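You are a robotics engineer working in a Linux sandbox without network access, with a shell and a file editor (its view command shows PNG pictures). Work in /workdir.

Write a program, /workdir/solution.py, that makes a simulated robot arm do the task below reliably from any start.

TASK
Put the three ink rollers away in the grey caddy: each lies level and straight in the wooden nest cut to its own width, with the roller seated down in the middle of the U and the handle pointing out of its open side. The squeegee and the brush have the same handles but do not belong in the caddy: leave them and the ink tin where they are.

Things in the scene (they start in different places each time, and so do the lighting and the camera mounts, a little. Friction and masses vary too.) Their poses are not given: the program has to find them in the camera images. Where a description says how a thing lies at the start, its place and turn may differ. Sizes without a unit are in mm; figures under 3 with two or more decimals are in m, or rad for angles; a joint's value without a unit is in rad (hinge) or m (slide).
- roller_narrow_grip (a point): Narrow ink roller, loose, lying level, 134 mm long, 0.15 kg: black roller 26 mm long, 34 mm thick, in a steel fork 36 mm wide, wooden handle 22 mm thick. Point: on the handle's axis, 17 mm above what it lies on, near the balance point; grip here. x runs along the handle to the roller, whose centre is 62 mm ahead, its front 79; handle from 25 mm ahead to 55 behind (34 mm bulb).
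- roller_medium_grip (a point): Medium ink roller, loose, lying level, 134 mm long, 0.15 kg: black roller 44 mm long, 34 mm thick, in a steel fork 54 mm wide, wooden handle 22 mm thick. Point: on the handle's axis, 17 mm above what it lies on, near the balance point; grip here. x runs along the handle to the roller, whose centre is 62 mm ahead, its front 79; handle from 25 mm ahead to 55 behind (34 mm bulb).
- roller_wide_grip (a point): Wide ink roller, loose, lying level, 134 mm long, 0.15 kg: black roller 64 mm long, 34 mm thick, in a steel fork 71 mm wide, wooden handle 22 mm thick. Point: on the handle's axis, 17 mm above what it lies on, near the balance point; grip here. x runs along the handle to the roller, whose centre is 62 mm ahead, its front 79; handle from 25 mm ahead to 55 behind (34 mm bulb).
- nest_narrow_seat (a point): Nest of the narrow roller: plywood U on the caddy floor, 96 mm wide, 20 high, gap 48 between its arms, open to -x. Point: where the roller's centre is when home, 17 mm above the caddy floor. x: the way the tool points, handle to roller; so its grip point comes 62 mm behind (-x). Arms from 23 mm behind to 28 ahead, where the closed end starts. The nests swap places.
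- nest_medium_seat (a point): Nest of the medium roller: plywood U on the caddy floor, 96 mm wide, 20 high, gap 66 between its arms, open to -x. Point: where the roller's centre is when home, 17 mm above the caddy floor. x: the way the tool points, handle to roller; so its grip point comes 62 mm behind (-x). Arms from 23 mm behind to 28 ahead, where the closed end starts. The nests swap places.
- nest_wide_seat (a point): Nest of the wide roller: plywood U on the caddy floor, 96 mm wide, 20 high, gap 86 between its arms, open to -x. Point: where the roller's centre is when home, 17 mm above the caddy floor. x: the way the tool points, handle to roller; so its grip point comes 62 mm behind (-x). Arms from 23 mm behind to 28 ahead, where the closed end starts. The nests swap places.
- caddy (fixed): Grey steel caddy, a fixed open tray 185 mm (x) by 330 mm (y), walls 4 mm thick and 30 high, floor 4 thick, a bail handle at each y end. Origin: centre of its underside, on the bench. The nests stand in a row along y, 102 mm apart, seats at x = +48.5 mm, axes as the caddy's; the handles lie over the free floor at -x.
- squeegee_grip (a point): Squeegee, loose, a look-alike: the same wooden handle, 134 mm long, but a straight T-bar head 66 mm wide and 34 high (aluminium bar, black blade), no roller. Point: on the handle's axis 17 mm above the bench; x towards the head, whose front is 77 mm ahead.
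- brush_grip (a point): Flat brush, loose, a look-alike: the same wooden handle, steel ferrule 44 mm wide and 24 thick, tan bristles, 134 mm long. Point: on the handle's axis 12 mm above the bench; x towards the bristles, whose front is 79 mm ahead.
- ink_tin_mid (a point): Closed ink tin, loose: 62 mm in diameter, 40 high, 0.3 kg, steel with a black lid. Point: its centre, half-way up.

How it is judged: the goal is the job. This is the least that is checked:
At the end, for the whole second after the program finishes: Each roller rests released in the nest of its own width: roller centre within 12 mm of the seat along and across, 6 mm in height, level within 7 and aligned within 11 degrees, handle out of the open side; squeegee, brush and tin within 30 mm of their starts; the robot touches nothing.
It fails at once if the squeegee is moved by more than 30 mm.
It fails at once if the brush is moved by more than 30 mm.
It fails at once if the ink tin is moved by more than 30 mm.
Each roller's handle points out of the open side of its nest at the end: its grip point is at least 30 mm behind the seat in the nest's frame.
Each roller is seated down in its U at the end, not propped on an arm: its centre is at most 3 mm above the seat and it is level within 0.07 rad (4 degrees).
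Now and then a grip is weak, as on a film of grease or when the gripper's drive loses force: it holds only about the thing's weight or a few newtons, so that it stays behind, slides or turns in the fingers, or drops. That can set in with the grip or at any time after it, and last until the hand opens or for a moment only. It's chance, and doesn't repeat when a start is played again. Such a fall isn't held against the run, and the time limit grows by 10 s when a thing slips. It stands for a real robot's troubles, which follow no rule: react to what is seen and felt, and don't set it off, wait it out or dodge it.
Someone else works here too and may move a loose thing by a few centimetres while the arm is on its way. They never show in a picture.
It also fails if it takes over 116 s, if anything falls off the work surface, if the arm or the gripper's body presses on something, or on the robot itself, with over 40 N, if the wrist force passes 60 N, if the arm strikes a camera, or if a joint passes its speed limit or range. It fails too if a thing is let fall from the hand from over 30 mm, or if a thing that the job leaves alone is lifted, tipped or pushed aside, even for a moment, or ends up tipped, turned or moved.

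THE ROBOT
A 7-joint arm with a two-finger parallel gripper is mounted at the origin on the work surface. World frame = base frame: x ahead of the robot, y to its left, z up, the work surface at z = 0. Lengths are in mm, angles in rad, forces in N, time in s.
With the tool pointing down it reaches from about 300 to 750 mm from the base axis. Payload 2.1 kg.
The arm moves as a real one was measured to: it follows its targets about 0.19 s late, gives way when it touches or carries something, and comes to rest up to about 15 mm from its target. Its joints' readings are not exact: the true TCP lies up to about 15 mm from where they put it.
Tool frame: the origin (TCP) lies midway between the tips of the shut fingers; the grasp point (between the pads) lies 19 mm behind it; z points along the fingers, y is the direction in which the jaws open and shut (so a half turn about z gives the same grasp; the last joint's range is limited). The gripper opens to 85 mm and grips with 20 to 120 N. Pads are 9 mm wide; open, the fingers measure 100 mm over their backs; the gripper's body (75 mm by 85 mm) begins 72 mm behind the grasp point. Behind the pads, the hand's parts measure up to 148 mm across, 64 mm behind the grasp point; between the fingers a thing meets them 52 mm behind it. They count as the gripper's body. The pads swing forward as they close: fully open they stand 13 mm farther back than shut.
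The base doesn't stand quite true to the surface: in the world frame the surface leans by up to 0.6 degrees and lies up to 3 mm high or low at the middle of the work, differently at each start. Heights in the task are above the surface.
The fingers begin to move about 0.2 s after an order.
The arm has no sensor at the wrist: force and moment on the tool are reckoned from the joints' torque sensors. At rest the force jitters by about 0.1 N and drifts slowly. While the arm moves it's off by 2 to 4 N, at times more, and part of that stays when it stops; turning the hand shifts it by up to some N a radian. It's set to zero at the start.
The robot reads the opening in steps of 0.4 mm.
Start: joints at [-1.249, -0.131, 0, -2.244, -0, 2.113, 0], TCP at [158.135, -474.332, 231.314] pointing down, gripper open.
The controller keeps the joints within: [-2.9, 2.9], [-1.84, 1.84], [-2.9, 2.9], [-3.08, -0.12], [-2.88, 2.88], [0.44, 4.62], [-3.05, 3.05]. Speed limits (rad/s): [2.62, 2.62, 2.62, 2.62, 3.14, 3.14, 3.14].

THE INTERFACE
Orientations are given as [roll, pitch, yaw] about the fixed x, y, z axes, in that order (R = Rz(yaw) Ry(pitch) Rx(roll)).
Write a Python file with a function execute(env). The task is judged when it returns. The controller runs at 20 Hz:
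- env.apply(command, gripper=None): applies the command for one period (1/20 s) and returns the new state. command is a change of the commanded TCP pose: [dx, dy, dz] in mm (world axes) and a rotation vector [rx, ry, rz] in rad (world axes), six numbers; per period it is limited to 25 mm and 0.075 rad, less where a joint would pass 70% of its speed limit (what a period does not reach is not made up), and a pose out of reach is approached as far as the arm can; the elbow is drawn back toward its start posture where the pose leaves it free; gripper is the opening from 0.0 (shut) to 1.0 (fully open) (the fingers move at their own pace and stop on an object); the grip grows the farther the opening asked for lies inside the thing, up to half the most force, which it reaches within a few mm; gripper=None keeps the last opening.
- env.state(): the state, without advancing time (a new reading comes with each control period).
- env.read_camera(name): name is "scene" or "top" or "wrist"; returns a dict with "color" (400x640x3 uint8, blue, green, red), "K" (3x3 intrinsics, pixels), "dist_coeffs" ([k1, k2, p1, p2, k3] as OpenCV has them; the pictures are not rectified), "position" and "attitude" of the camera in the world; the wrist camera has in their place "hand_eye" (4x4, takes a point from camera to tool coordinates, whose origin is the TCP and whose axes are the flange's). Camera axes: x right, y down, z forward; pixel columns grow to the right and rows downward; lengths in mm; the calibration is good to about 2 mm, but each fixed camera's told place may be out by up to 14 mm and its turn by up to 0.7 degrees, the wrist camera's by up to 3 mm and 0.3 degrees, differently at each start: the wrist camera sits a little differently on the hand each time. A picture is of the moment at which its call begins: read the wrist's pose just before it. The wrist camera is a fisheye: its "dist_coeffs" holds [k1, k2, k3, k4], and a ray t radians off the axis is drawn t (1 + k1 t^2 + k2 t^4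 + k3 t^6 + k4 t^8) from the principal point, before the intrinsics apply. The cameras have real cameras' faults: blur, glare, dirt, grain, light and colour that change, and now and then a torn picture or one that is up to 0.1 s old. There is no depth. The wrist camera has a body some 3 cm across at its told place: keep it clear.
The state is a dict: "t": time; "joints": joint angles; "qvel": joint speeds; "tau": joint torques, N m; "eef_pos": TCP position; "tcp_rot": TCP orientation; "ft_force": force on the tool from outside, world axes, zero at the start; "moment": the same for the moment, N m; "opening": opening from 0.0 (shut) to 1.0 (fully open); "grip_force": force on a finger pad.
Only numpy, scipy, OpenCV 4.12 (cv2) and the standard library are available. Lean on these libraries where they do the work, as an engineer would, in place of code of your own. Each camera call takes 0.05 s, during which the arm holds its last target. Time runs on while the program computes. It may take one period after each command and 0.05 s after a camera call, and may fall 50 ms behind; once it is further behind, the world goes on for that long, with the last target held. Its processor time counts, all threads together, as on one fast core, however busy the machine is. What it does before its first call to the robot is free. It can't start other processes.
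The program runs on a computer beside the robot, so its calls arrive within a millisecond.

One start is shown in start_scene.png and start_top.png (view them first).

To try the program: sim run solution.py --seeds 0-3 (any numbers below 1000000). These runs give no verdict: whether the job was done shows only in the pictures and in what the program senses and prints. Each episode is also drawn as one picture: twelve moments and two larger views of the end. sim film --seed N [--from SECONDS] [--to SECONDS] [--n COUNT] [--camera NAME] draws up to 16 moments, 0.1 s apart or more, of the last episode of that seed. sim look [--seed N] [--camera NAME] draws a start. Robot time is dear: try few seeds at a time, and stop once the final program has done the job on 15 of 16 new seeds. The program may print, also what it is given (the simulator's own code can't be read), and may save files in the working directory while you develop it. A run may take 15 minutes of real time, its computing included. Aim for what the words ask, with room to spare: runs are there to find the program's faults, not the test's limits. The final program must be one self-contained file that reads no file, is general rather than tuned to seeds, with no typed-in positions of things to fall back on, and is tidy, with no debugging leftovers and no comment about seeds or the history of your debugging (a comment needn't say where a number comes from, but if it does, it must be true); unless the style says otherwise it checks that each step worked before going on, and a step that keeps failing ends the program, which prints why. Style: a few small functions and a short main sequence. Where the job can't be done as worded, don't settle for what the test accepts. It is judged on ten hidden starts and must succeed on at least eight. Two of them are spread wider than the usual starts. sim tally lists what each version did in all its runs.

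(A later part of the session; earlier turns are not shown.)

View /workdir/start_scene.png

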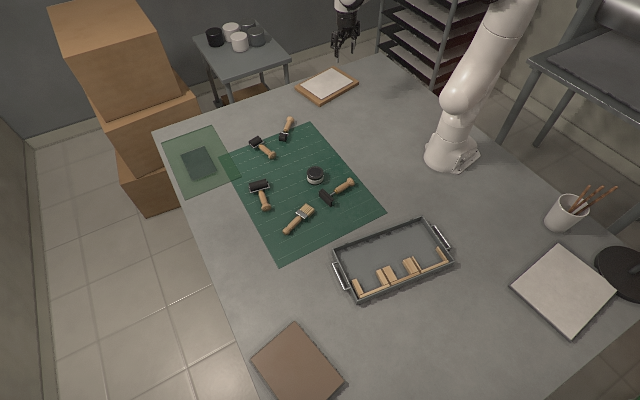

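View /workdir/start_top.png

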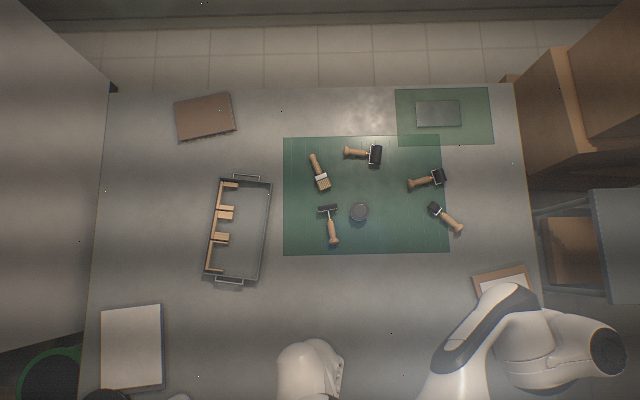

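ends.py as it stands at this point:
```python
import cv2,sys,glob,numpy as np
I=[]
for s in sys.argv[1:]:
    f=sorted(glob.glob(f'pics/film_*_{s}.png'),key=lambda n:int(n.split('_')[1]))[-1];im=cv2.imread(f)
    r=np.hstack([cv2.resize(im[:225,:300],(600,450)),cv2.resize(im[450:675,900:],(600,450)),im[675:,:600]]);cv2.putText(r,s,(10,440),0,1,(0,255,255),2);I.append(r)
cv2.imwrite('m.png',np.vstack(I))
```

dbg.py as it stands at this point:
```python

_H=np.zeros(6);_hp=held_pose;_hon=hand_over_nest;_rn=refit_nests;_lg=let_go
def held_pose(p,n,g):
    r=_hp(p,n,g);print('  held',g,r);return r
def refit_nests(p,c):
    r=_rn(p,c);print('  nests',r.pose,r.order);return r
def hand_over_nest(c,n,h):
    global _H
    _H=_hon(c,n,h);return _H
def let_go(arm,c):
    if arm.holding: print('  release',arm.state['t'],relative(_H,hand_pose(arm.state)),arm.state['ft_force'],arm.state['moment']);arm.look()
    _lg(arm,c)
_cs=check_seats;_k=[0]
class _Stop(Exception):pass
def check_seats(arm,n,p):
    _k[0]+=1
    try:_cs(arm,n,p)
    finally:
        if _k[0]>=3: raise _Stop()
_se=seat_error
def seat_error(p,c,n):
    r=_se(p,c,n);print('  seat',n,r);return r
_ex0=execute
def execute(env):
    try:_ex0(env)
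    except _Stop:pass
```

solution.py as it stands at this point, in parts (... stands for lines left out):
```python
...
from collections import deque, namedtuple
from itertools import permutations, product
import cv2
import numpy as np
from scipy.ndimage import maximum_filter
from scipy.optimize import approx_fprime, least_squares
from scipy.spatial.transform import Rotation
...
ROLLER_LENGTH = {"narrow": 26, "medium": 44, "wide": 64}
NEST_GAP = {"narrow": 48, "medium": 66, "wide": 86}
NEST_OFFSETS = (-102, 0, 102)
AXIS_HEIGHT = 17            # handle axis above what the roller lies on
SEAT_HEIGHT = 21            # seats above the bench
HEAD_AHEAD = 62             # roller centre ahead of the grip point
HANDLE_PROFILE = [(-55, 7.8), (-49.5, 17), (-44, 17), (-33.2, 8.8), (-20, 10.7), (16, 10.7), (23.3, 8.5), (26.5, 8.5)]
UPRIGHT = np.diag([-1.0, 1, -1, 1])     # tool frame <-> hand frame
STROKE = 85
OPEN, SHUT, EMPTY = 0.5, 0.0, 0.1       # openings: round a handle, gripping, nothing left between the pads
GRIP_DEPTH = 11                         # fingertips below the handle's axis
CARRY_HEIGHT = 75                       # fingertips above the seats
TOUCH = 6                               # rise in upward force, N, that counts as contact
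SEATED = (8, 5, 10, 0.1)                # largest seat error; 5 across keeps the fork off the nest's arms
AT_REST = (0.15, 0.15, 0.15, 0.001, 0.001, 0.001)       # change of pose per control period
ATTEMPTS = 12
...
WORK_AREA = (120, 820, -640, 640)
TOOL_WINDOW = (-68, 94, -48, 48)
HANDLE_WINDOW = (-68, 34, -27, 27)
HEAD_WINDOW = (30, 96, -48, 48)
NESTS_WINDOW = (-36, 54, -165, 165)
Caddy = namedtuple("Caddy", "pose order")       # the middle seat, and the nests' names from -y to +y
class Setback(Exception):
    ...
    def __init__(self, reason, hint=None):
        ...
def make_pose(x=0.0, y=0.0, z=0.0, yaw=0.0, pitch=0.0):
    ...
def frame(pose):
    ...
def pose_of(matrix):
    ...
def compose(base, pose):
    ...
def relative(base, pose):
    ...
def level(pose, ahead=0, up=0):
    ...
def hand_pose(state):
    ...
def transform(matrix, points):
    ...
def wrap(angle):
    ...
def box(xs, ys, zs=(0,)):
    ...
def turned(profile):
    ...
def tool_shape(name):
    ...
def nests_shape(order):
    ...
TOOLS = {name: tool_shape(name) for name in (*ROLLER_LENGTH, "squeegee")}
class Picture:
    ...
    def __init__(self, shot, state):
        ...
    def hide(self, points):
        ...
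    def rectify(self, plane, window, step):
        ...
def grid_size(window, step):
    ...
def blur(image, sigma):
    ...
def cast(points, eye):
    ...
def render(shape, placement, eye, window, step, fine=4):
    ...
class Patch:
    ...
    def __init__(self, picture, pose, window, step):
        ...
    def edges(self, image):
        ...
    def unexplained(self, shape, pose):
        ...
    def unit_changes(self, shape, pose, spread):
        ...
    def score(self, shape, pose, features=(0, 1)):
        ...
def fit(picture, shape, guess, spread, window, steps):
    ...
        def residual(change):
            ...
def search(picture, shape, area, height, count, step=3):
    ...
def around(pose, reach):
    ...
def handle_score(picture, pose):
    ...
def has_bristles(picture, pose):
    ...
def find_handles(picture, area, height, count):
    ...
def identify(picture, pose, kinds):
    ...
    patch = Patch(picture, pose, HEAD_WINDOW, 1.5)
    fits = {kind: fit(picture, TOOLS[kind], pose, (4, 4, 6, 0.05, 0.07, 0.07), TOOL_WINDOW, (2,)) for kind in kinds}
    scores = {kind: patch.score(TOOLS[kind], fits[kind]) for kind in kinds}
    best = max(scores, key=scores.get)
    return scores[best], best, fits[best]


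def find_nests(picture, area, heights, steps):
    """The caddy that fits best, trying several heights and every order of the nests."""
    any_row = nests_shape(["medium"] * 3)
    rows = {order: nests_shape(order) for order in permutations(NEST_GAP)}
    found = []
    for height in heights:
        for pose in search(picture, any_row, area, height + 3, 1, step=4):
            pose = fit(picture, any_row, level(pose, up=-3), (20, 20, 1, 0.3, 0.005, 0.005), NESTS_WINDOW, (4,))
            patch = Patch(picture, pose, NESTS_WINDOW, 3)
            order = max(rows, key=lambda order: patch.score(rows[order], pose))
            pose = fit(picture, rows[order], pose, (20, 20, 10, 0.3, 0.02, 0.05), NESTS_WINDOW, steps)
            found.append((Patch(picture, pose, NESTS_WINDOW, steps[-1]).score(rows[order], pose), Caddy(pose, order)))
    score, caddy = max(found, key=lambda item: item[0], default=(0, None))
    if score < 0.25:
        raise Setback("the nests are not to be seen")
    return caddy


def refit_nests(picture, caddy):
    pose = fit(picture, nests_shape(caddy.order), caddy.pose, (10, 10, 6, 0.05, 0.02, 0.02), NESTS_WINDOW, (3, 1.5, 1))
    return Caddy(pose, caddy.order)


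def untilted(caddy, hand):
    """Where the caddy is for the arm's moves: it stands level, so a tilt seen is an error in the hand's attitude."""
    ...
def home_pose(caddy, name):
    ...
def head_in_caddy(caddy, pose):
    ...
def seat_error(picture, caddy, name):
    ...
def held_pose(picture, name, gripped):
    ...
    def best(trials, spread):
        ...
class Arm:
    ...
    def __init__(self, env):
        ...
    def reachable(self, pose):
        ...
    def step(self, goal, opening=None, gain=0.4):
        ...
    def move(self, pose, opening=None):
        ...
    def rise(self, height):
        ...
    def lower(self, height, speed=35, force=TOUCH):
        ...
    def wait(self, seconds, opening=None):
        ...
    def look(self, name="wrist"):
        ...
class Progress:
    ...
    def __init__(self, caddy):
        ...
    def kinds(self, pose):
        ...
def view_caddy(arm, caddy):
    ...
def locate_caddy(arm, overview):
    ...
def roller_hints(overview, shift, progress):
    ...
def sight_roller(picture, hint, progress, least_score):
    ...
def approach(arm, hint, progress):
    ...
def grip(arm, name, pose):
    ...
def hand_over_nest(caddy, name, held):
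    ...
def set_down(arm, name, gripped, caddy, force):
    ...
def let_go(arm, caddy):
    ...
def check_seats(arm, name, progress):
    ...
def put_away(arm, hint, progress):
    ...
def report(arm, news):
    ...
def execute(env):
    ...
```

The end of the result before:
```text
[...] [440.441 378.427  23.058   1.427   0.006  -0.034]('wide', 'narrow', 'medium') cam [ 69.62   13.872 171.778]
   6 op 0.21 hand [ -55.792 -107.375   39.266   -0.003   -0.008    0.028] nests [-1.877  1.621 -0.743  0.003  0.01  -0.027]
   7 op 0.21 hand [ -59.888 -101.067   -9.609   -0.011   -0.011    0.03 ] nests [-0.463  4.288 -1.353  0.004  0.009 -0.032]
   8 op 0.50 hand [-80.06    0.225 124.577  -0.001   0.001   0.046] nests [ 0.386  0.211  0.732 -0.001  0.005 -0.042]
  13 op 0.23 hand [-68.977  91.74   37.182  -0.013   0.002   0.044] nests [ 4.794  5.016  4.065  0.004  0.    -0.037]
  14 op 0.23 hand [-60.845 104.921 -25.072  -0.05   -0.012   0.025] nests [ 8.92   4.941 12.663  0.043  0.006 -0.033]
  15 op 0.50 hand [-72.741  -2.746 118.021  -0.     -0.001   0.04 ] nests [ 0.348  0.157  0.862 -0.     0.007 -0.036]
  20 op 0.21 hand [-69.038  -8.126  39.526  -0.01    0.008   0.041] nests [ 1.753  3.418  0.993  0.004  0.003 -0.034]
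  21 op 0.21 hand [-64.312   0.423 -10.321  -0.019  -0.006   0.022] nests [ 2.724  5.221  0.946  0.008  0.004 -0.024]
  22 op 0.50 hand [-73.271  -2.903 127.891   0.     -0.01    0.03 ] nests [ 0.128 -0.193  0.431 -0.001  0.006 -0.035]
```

```bash
cd /workdir && md5sum solution.py && sim run solution.py --seeds 304-307 2>&1 | grep -v drawn && python3 ends.py 304 305 306 307
```

View /workdir/m.png

```text
b34c77115c9bc3e29e2464d9ef887892  solution.py
seed 304: ran (6.71 s, 0.71 s of it while the program computed)
  peaks (forces smoothed over 0.04 s; joint_speed as a share of its limit): {'wrist_N': 0.86, 'joint_speed': 0.32}
  printed:
      4.7 s: giving up: the nests are not to be seen
seed 305: ran (66.58 s, 5.48 s of it while the program computed)
  peaks (forces smoothed over 0.04 s; joint_speed as a share of its limit): {'wrist_N': 8.88, 'joint_speed': 0.39}; upsets: ['roller_narrow was moved 32 mm at 9.9 s']
  printed:
     25.0 s: the wide roller is seated (-1.5 mm along, -1.5 mm across, -0.4 deg)
     44.7 s: the medium roller is seated (-2.3 mm along, -1.4 mm across, -0.6 deg)
     64.9 s: the narrow roller is seated (-1.1 mm along, -1.1 mm across, -0.1 deg)
     64.9 s: all three rollers are in their nests
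seed 306: ran (84.78 s, 6.92 s of it while the program computed)
  peaks (forces smoothed over 0.04 s; joint_speed as a share of its limit): {'wrist_N': 14.32, 'joint_speed': 0.66}; upsets: ['roller_narrow was moved 31 mm at 10.1 s']
  printed:
     25.3 s: the medium roller is not seated
     43.2 s: the medium roller is seated (-0.6 mm along, -2.1 mm across, -0.6 deg)
     63.0 s: the narrow roller is seated (-0.2 mm along, -0.5 mm across, -1.9 deg)
     83.1 s: the wide roller is seated (-0.3 mm along, -1.4 mm across, -0.1 deg)
     83.1 s: all three rollers are in their nests
seed 307: ran (74.34 s, 5.79 s of it while the program computed)
  peaks (forces smoothed over 0.04 s; joint_speed as a share of its limit): {'wrist_N': 7.53, 'joint_speed': 0.55}
  printed:
     24.7 s: the narrow roller is seated (-0.3 mm along, +0.3 mm across, +0.2 deg)
     43.5 s: the medium roller is seated (+0.3 mm along, -1.6 mm across, +0.2 deg)
     52.9 s: the grip is not firm on the handle
     72.6 s: the wide roller is seated (+1.4 mm along, -3.4 mm across, -1.6 deg)
     72.6 s: all three rollers are in their nests
4 run
```

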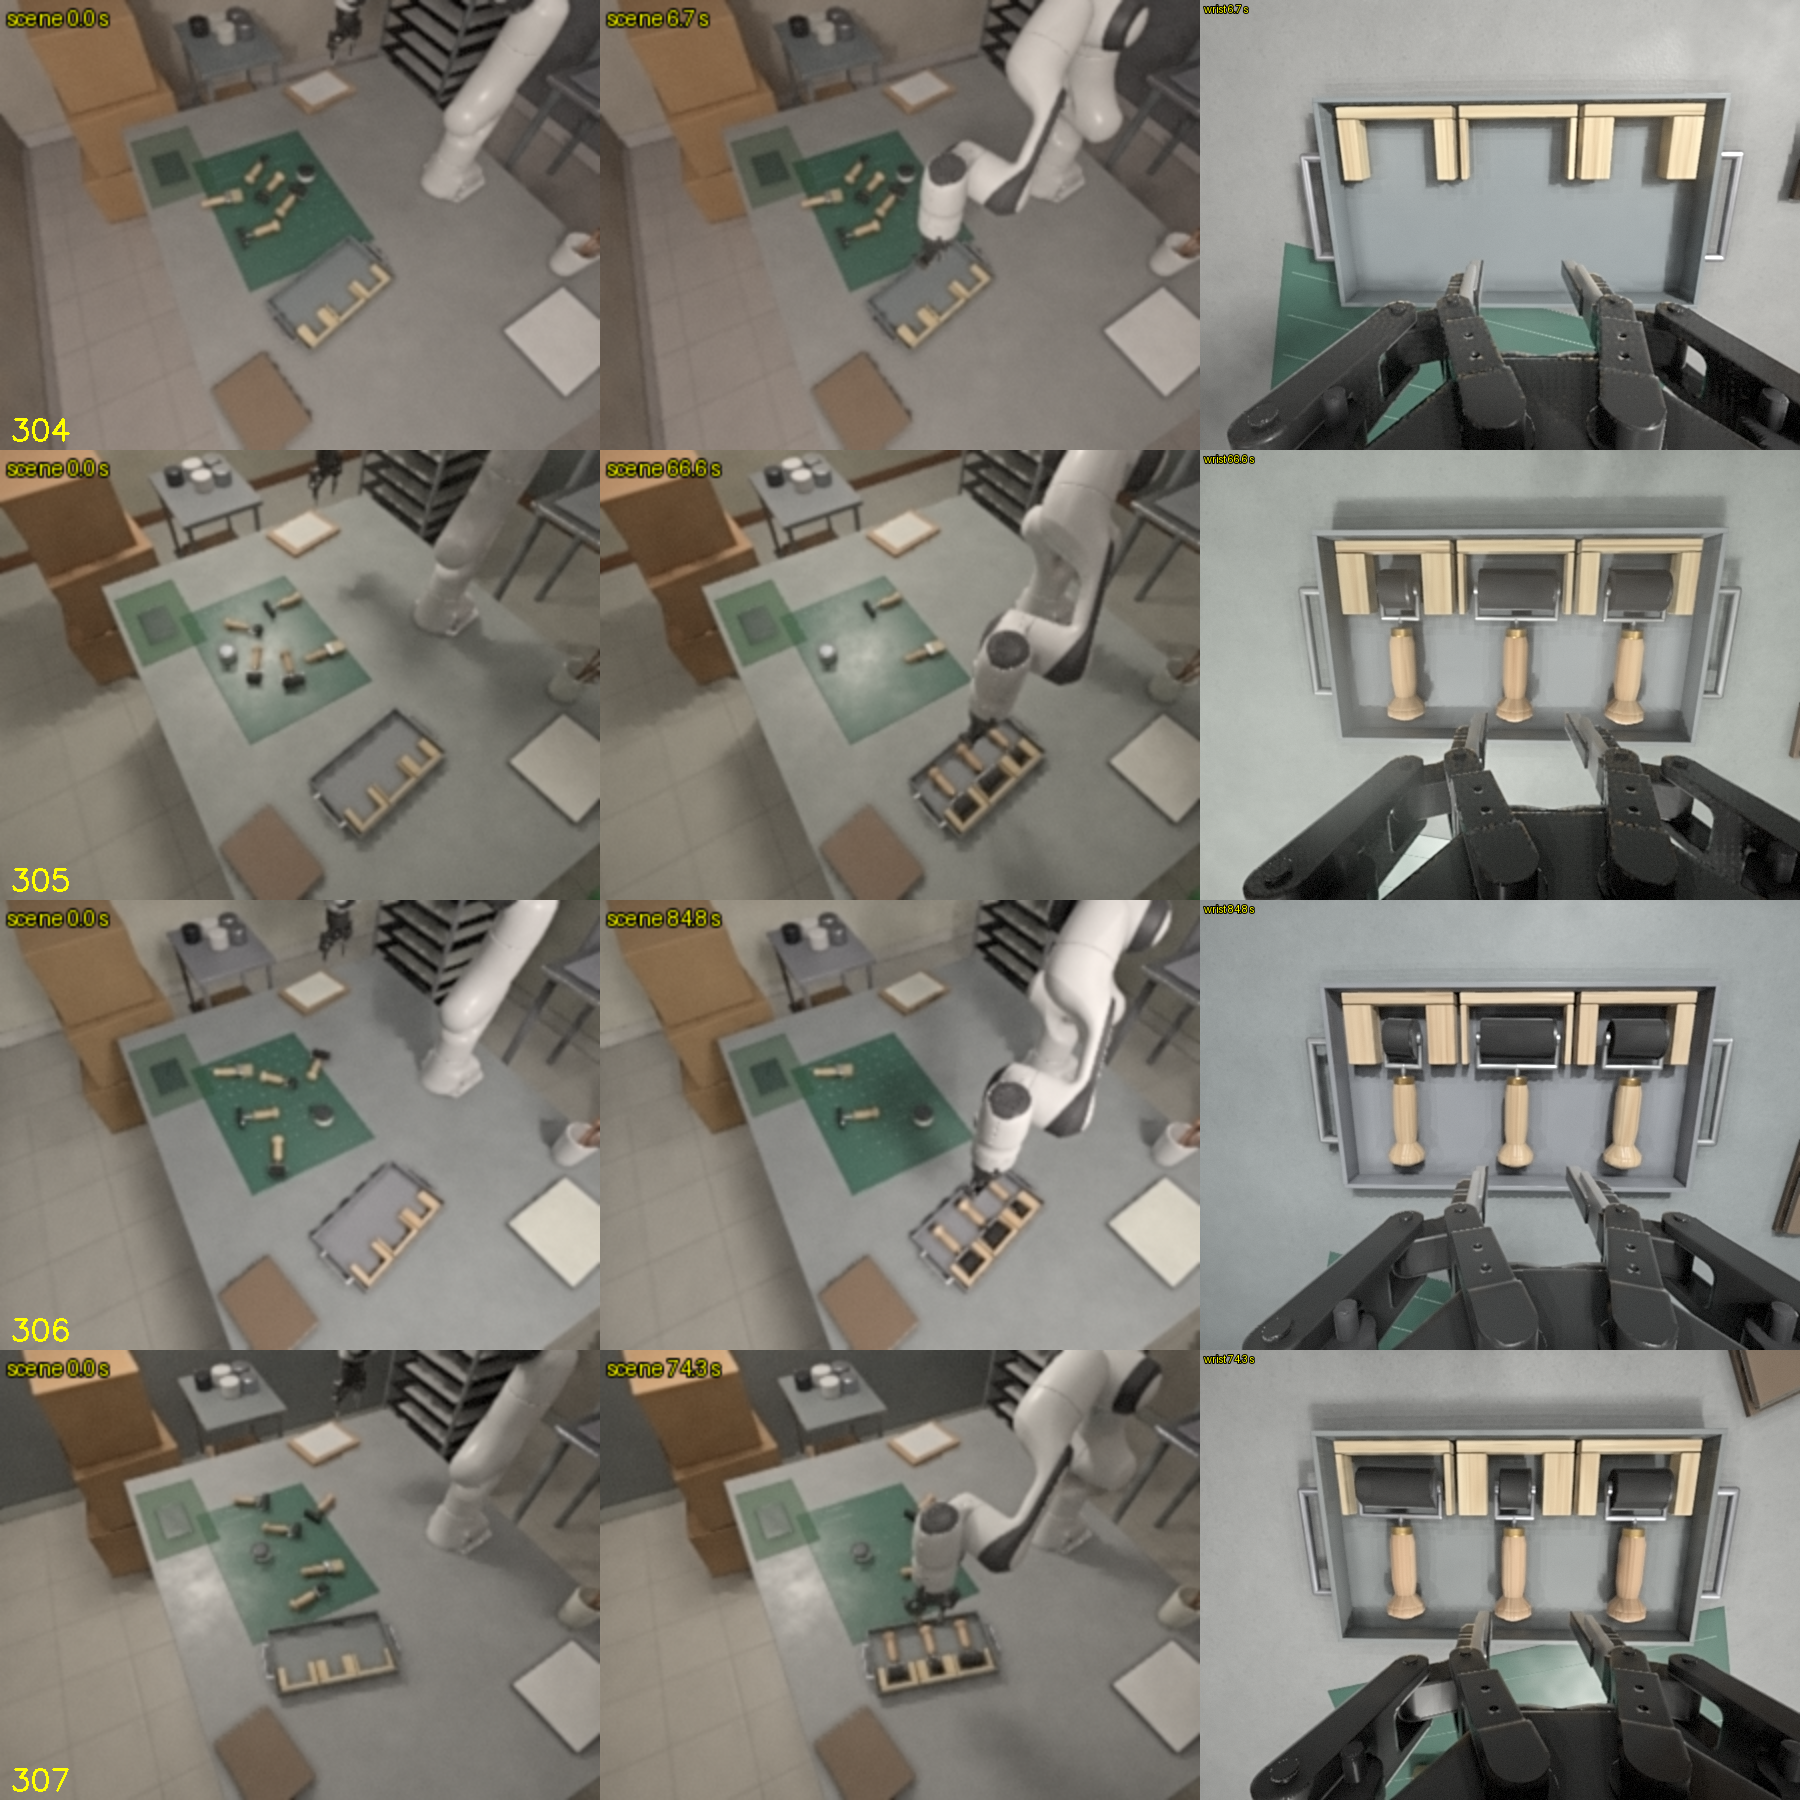

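```bash
cd /workdir && sed -i 's/_k\[0\]>=3/_k[0]>=1/; s/if arm.holding: print/if arm.holding and arm.state["opening"]>EMPTY: print/' dbg.py && cat solution.py dbg.py recorder.py > dev.py && sim run dev.py --seeds 304,306 2>&1 | grep -v drawn; sim film --seed 306 --from 15 --to 26 --n 12 --camera wrist; cat show.py ov.py plot.py
```

```text
seed 304: ran (6.67 s, 0.68 s of it while the program computed)
  peaks (forces smoothed over 0.04 s; joint_speed as a share of its limit): {'wrist_N': 0.86, 'joint_speed': 0.32}
  printed:
      4.7 s: giving up: the nests are not to be seen
    d/r19165_26924.pkl
seed 306: ran (26.68 s, 2.78 s of it while the program computed)
  peaks (forces smoothed over 0.04 s; joint_speed as a share of its limit): {'wrist_N': 5.47, 'joint_speed': 0.38}; upsets: ['roller_narrow was moved 31 mm at 10.1 s']
  printed:
      held [ 1.21  0.   11.62  0.01  0.01  0.  ] [ 0.77 -1.3  11.58 -0.01  0.03  0.  ]
      nests [484.41 372.5   26.42   1.85   0.01  -0.03] ('medium', 'wide', 'narrow')
      release 22.0167 [ 0.07  0.04  0.89 -0.   -0.   -0.  ] [-1.35 -0.56  2.26] [-0.1   0.05 -0.05]
      nests [486.32 373.01  29.6    1.85   0.01  -0.03] ('medium', 'wide', 'narrow')
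      seat medium [-0.92 -0.88  0.48  0.  ]
     25.1 s: the medium roller is seated (-0.9 mm along, -0.9 mm across, +0.3 deg)
    d/r19220_30656.pkl
2 run
picture: /workdir/pics/part_7_306.png
import pickle,sys,cv2,numpy as np
rec,log=pickle.load(open(sys.argv[1],'rb'))
a,b=int(sys.argv[2]),int(sys.argv[3])
I=[]
for i,(c,s) in list(enumerate(rec))[a:b]:
    im=c['color'].copy();cv2.putText(im,'%d t=%.1f z=%.0f'%(i,s['t'],s['eef_pos'][2]),(5,18),0,.6,(0,255,255),2);I.append(im)
while len(I)%3:I.append(I[0]*0)
print(len(rec));cv2.imwrite('m.png',np.vstack([np.hstack(I[i:i+3]) for i in range(0,len(I),3)]))
from solution import *
def overlay(p,img,shape,q,win=TOOL_WINDOW,st=0.25):
    f=p.features;p.features=img; pl=frame(level(q));im,cl=p.rectify(pl,win,st);p.features=f
    im=np.clip(im*(0.9+0.4*cl[...,None]),0,255).astype('u1')
    r=render(shape,np.linalg.inv(pl)@frame(q),(np.linalg.inv(pl)@p.camera)[:3,3],win,st,1)
    for m,col in list(enumerate([(0,0,255),(255,255,0),(255,0,255),(0,255,0)][:r.shape[2]]))[::-1]:
        cs,_=cv2.findContours((r[...,m]>.5).astype('u1'),cv2.RETR_LIST,cv2.CHAIN_APPROX_NONE);cv2.drawContours(im,cs,-1,col,1)
    return im
import pickle,sys,cv2,numpy as np
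from scipy.spatial.transform import Rotation as R
rec,log=pickle.load(open(sys.argv[1],'rb'))
a,b=float(sys.argv[2]),float(sys.argv[3]);n=int(sys.argv[4])
np.set_printoptions(precision=1,suppress=True,linewidth=170)
for c,g,s in [l for l in log if a<=l[2]['t']<=b][::n]:
    print('%.2f'%s['t'],s['eef_pos'],np.degrees((np.array(s['tcp_rot'])-[np.pi,0,0]+np.pi)%(2*np.pi)-np.pi),s['ft_force'],'%.1f %.1f'%(s['opening']*85,s['grip_force']),c[:3])
```

View /workdir/pics/part_7_306.png

```bash
cd /workdir && cat > t14.py <<'E'
from solution import *
import pickle,glob,sys
np.set_printoptions(precision=3,suppress=True,linewidth=170)
rec,log=pickle.load(open('d/r19165_26924.pkl','rb'))
r=find_nests(Picture(*rec[0]),WORK_AREA,[SEAT_HEIGHT],(3,2));print(r);r.pose[2]=21
picture=Picture(*rec[1]);area=around(r.pose,230)
any_row = nests_shape(["medium"] * 3)
rows = {order: nests_shape(order) for order in permutations(NEST_GAP)}
for height in (9,21,33,45):
    for pose in search(picture, any_row, area, height + 3, 3, step=4):
        p0=pose
        pose = fit(picture, any_row, level(pose, up=-3), (20, 20, 1, 0.3, 0.005, 0.005), NESTS_WINDOW, (4,))
        patch = Patch(picture, pose, NESTS_WINDOW, 3)
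        order = max(rows, key=lambda order: patch.score(rows[order], pose))
        pose = fit(picture, rows[order], pose, (20, 20, 10, 0.3, 0.02, 0.05), NESTS_WINDOW, (3,1.2))
        print(p0[:4],pose,order,Patch(picture, pose, NESTS_WINDOW, 1.2).score(rows[order], pose))
f,c=picture.rectify(frame(make_pose(z=24)),area,1)
cv2.imwrite('m.png',np.hstack([np.clip(f[...,0]*2+100,0,255)*(.5+.5*c),cv2.resize(cv2.cvtColor(rec[1][0]['color'],6),(736,460))]))
E
OMP_NUM_THREADS=1 python3 t14.py
```

View /workdir/m.png

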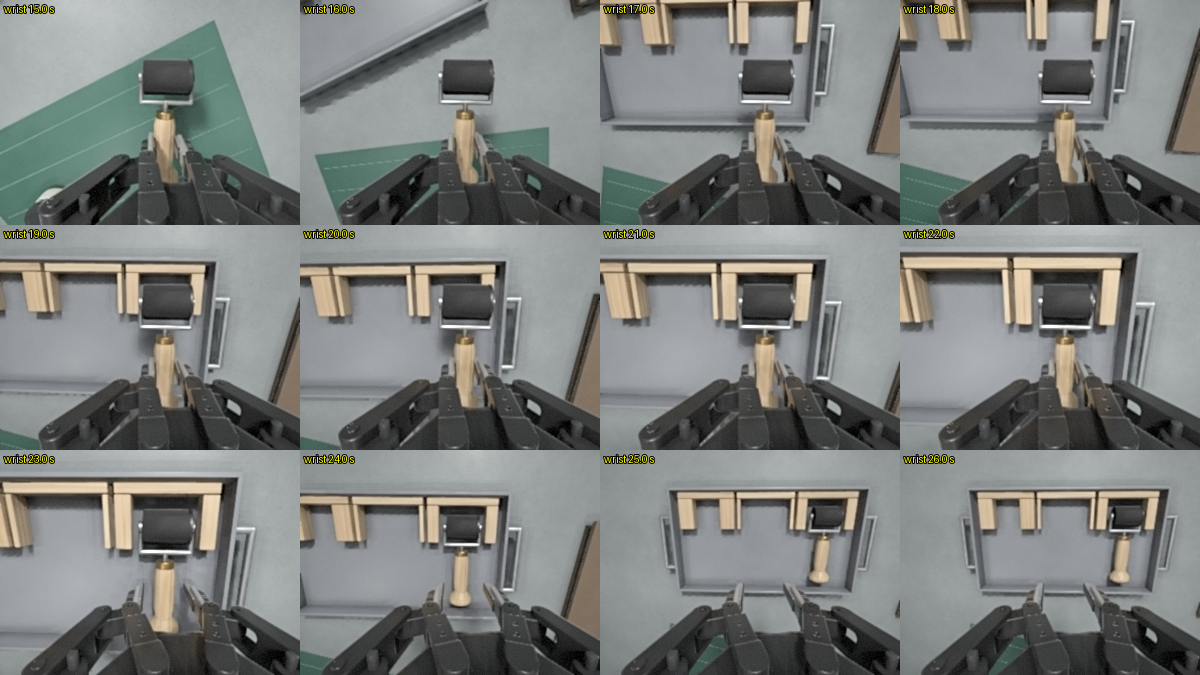

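```text
Caddy(pose=array([532.51 , 255.136,  24.53 ,   1.837,   0.003,  -0.006]), order=('narrow', 'wide', 'medium'))
[536.51  231.136  12.      1.833] [540.602 227.732   5.202   1.841   0.      0.071] ('medium', 'wide', 'narrow') 0.1818817532688578
[456.51  211.136  12.      1.833] [462.281 206.792   1.228   1.833   0.001   0.039] ('narrow', 'medium', 'wide') 0.05985912940892431
[632.51  255.136  12.      1.833] [633.904 261.295  14.992   1.841  -0.006   0.036] ('medium', 'wide', 'narrow') 0.1881452016670423
[532.51  231.136  24.      1.833] [535.372 225.789  17.865   1.84   -0.003   0.033] ('medium', 'narrow', 'wide') 0.07456758706958089
[560.51  239.136  24.      1.833] [569.356 241.863  17.563   1.91   -0.      0.02 ] ('medium', 'wide', 'narrow') 0.012878944920995061
[460.51  211.136  24.      1.833] [459.342 212.381  22.541   1.844  -0.002   0.014] ('medium', 'narrow', 'wide') 0.1540236721743667
[560.51  235.136  36.      1.833] [559.645 238.601  43.191   1.844   0.001   0.038] ('wide', 'narrow', 'medium') 0.16814994151024798
[520.51  223.136  36.      1.833] [521.645 221.146  32.539   1.843  -0.003  -0.01 ] ('medium', 'wide', 'narrow') 0.06730493934361943
[460.51  211.136  36.      1.833] [464.545 213.017  32.436   1.847  -0.      0.016] ('narrow', 'medium', 'wide') 0.06872337854859038
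[548.51  231.136  48.      1.833] [554.551 229.853  42.277   1.842  -0.003   0.013] ('medium', 'wide', 'narrow') 0.1372770961338139
[516.51  223.136  48.      1.833] [517.644 223.279  45.297   1.813  -0.002  -0.001] ('narrow', 'medium', 'wide') 0.006506609427193277
[448.51  207.136  48.      1.833] [449.391 199.824  46.764   1.85   -0.     -0.011] ('narrow', 'medium', 'wide') 0.08323551352563335
[ WARN:0@4.706] global loadsave.cpp:1063 imwrite_ Unsupported depth image for selected encoder is fallbacked to CV_8U.
```

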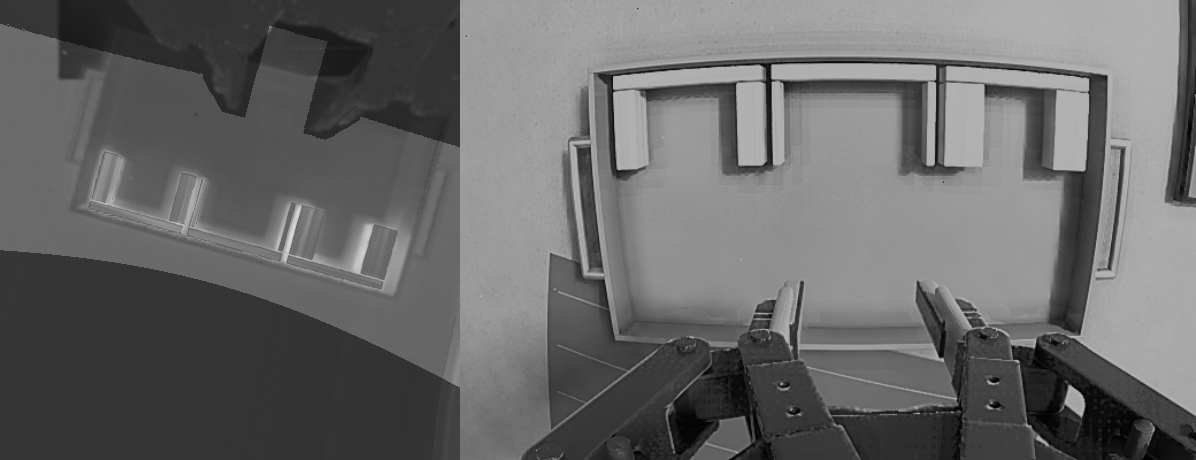

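```bash
cd /workdir && cp solution.py sol_v13.py && python3 - <<'E'
exec(open('ed.py').read())
sub('def find_nests(','def refit_nests(','''def find_nests(picture, area, heights, steps):
    """The caddy that fits best, trying several heights, shifts along the row and every order of the nests."""
    any_row = nests_shape(["medium"] * 3)
    rows = {order: nests_shape(order) for order in permutations(NEST_GAP)}
    found = []
    for height in heights:
        for pose in search(picture, any_row, area, height + 3, 1, step=4):
            pose = fit(picture, any_row, level(pose, up=-3), (20, 20, 1, 0.3, 0.005, 0.005), NESTS_WINDOW, (4,))
            patch = Patch(picture, pose, NESTS_WINDOW, 3)
            shifted = [compose(pose, make_pose(y=y)) for y in range(-30, 31, 5)]
            order, pose = max(product(rows, shifted), key=lambda trial: patch.score(rows[trial[0]], trial[1]))
            pose = fit(picture, rows[order], pose, (20, 20, 10, 0.3, 0.02, 0.05), NESTS_WINDOW, steps)
            found.append((Patch(picture, pose, NESTS_WINDOW, steps[-1]).score(rows[order], pose), Caddy(pose, order)))
    score, caddy = max(found, key=lambda item: item[0], default=(0, None))
    if score < 0.25:
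        raise Setback("the nests are not to be seen")
    return caddy


''')
save()
E
cat > t15.py <<'E'
import pickle,glob,sys,time,importlib,numpy as np
from multiprocessing import Pool
np.set_printoptions(precision=2,suppress=True,linewidth=200)
def job(f):
    rec,log=pickle.load(open(f,'rb'));out=[]
    for mod in sys.argv[1:]:
        S=importlib.import_module(mod);line='%s %-8s'%(f[3:8],mod);ref=None
        def run(i,g,area,hs,st):
            shot=dict(rec[i][0]);shot['color']=np.clip(shot['color']*g,0,255).astype('u1');p=S.Picture(shot,rec[i][1])
            try:
                c=S.find_nests(p,area,hs,st);return c,S.Patch(p,c.pose,S.NESTS_WINDOW,st[-1]).score(S.nests_shape(c.order),c.pose)
            except S.Setback: return None,0
        r,_=run(0,1.,S.WORK_AREA,[21],(3,2))
        for i,area,hs,st in ((0,S.WORK_AREA,[21],(3,2)),(1,S.around(r.pose,230),21+np.array([-12,0,12]),(3,1.2))):
            ref=None
            for g in (1.,.6,1.15,1.3):
                t=time.process_time();c,s=run(i,g,area,hs,st);t=time.process_time()-t
                if ref is None: ref=c
                line+=' | FAIL     ' if c is None else ' | %s %.2f %2.0f'%(''.join(o[0] for o in c.order),s,np.linalg.norm((c.pose-ref.pose)[:3]))
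            line+=' %.2fs ##'%t
        out.append(line)
    return out
if __name__=='__main__':
    for o in Pool(4).map(job,sorted(glob.glob('d/r*.pkl'))):print('\n'.join(o))
E
OMP_NUM_THREADS=1 python3 t15.py sol_v13 solution
```

```text
15259 sol_v13  | wmn 0.63  0 | wmn 0.65  4 | wmn 0.58  1 | wmn 0.44  1 0.40s ## | wmn 0.69  0 | wmn 0.70  0 | wmn 0.69  0 | wmn 0.68  0 0.94s ##
15259 solution | wmn 0.63  0 | wmn 0.65  4 | wmn 0.58  1 | wmn 0.44  1 0.50s ## | wmn 0.69  0 | wmn 0.70  0 | wmn 0.69  0 | wmn 0.68  0 1.17s ##
15863 sol_v13  | mwn 0.67  0 | mwn 0.66  1 | mwn 0.67  0 | mwn 0.65  1 0.35s ## | mwn 0.59  0 | mwn 0.58  0 | mwn 0.59  0 | mwn 0.60  0 1.17s ##
15863 solution | mwn 0.67  0 | mwn 0.66  1 | mwn 0.67  0 | mwn 0.65  1 0.48s ## | mwn 0.59  0 | mwn 0.58  0 | mwn 0.59  0 | mwn 0.60  0 1.47s ##
15939 sol_v13  | wnm 0.65  0 | wnm 0.65  1 | wnm 0.65  3 | wnm 0.59  1 0.30s ## | wnm 0.71  0 | wnm 0.71  0 | wnm 0.71  0 | wnm 0.71  0 1.06s ##
15939 solution | wnm 0.65  0 | wnm 0.65  1 | wnm 0.65  3 | wnm 0.59  1 0.46s ## | wnm 0.71  0 | wnm 0.71  0 | wnm 0.71  0 | wnm 0.71  0 1.10s ##
16210 sol_v13  | wnm 0.72  0 | wnm 0.72  1 | wnm 0.70  1 | wnm 0.55  2 0.40s ## | wnm 0.72  0 | wnm 0.71  0 | wnm 0.72  0 | wnm 0.73  0 1.08s ##
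16210 solution | wnm 0.72  0 | wnm 0.72  1 | wnm 0.70  1 | wnm 0.55  2 0.48s ## | wnm 0.72  0 | wnm 0.71  0 | wnm 0.72  0 | wnm 0.73  0 1.40s ##
16216 sol_v13  | wnm 0.65  0 | wnm 0.65  1 | wnm 0.65  3 | wnm 0.59  1 0.32s ## | wnm 0.71  0 | wnm 0.71  0 | wnm 0.71  0 | wnm 0.71  0 0.92s ##
16216 solution | wnm 0.65  0 | wnm 0.65  1 | wnm 0.65  3 | wnm 0.59  1 0.42s ## | wnm 0.71  0 | wnm 0.71  0 | wnm 0.71  0 | wnm 0.71  0 1.11s ##
16217 sol_v13  | wmn 0.57  0 | wmn 0.54  1 | wmn 0.58  1 | wmn 0.59  1 0.33s ## | wmn 0.62  0 | wmn 0.61  0 | wmn 0.62  0 | wmn 0.62  0 1.23s ##
16217 solution | wmn 0.57  0 | wmn 0.54  1 | wmn 0.58  1 | wmn 0.59  1 0.49s ## | wmn 0.62  0 | wmn 0.61  0 | wmn 0.62  0 | wmn 0.62  0 1.34s ##
16260 sol_v13  | nwm 0.78  0 | nwm 0.78  4 | nwm 0.78  2 | nwm 0.79  1 0.25s ## | nwm 0.69  0 | nwm 0.69  0 | nwm 0.69  0 | nwm 0.69  0 0.89s ##
16260 solution | nwm 0.78  0 | nwm 0.78  4 | nwm 0.78  2 | nwm 0.79  1 0.45s ## | nwm 0.69  0 | nwm 0.69  0 | nwm 0.69  0 | nwm 0.69  0 1.15s ##
16603 sol_v13  | mwn 0.67  0 | mwn 0.65  2 | mwn 0.66  1 | mwn 0.58  1 0.40s ## | mwn 0.65  0 | mwn 0.67  0 | mwn 0.64  0 | mwn 0.63  0 1.23s ##
16603 solution | mwn 0.67  0 | mwn 0.65  2 | mwn 0.66  1 | mwn 0.58  1 0.49s ## | mwn 0.65  0 | mwn 0.67  0 | mwn 0.64  0 | mwn 0.63  0 1.43s ##
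17127 sol_v13  | wnm 0.70  0 | wnm 0.68  1 | wnm 0.72  2 | wnm 0.74  2 0.43s ## | wnm 0.57  0 | wnm 0.56  0 | wnm 0.57  0 | wnm 0.58  0 1.03s ##
17127 solution | wnm 0.70  0 | wnm 0.68  1 | wnm 0.72  2 | wnm 0.74  2 0.43s ## | wnm 0.57  0 | wnm 0.56  0 | wnm 0.57  0 | wnm 0.58  0 1.47s ##
17253 sol_v13  | wnm 0.64  0 | wnm 0.66  2 | wnm 0.57  1 | wnm 0.40  1 0.40s ## | wnm 0.52  0 | wnm 0.53  0 | wnm 0.51  0 | wnm 0.51  0 1.01s ##
17253 solution | wnm 0.64  0 | wnm 0.66  2 | wnm 0.57  1 | wnm 0.40  1 0.53s ## | wnm 0.52  0 | wnm 0.53  0 | wnm 0.51  0 | wnm 0.51  0 1.34s ##
18257 sol_v13  | mnw 0.69  0 | mnw 0.69  2 | mnw 0.70  0 | mnw 0.71  0 0.33s ## | mnw 0.72  0 | mnw 0.71  0 | mnw 0.73  0 | mnw 0.73  0 1.09s ##
18257 solution | mnw 0.69  0 | mnw 0.69  2 | mnw 0.70  0 | mnw 0.71  0 0.40s ## | mnw 0.72  0 | mnw 0.71  0 | mnw 0.73  0 | mnw 0.73  0 1.27s ##
18772 sol_v13  | wnm 0.67  0 | wnm 0.67  0 | wnm 0.67  1 | wnm 0.67  1 0.33s ## | wnm 0.70  0 | wnm 0.70  0 | wnm 0.70  0 | wnm 0.71  0 1.22s ##
18772 solution | wnm 0.67  0 | wnm 0.67  0 | wnm 0.67  1 | wnm 0.67  1 0.49s ## | wnm 0.70  0 | wnm 0.70  0 | wnm 0.70  0 | wnm 0.71  0 1.47s ##
18840 sol_v13  | wnm 0.66  0 | wnm 0.64  1 | wnm 0.67  1 | wnm 0.69  2 0.32s ## | wnm 0.65  0 | wnm 0.63  0 | wnm 0.66  0 | wnm 0.68  0 1.06s ##
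18840 solution | wnm 0.66  0 | wnm 0.64  1 | wnm 0.67  1 | wnm 0.69  2 0.49s ## | wnm 0.65  0 | wnm 0.63  0 | wnm 0.66  0 | wnm 0.68  0 1.23s ##
19165 sol_v13  | nwm 0.69  0 | nwm 0.71  1 | nwm 0.69  1 | nwm 0.65  1 0.36s ## | FAIL      | FAIL      | FAIL      | FAIL      1.00s ##
19165 solution | nwm 0.69  0 | nwm 0.71  1 | nwm 0.69  1 | nwm 0.65  1 0.48s ## | FAIL      | FAIL      | FAIL      | FAIL      1.13s ##
19220 sol_v13  | mwn 0.66  0 | mwn 0.67  1 | mwn 0.66  1 | mwn 0.59  2 0.36s ## | mwn 0.59  0 | mwn 0.60  0 | mwn 0.58  0 | mwn 0.59  0 1.21s ##
19220 solution | mwn 0.66  0 | mwn 0.67  1 | mwn 0.66  1 | mwn 0.59  2 0.45s ## | mwn 0.59  0 | mwn 0.60  0 | mwn 0.58  0 | mwn 0.59  0 1.43s ##
```

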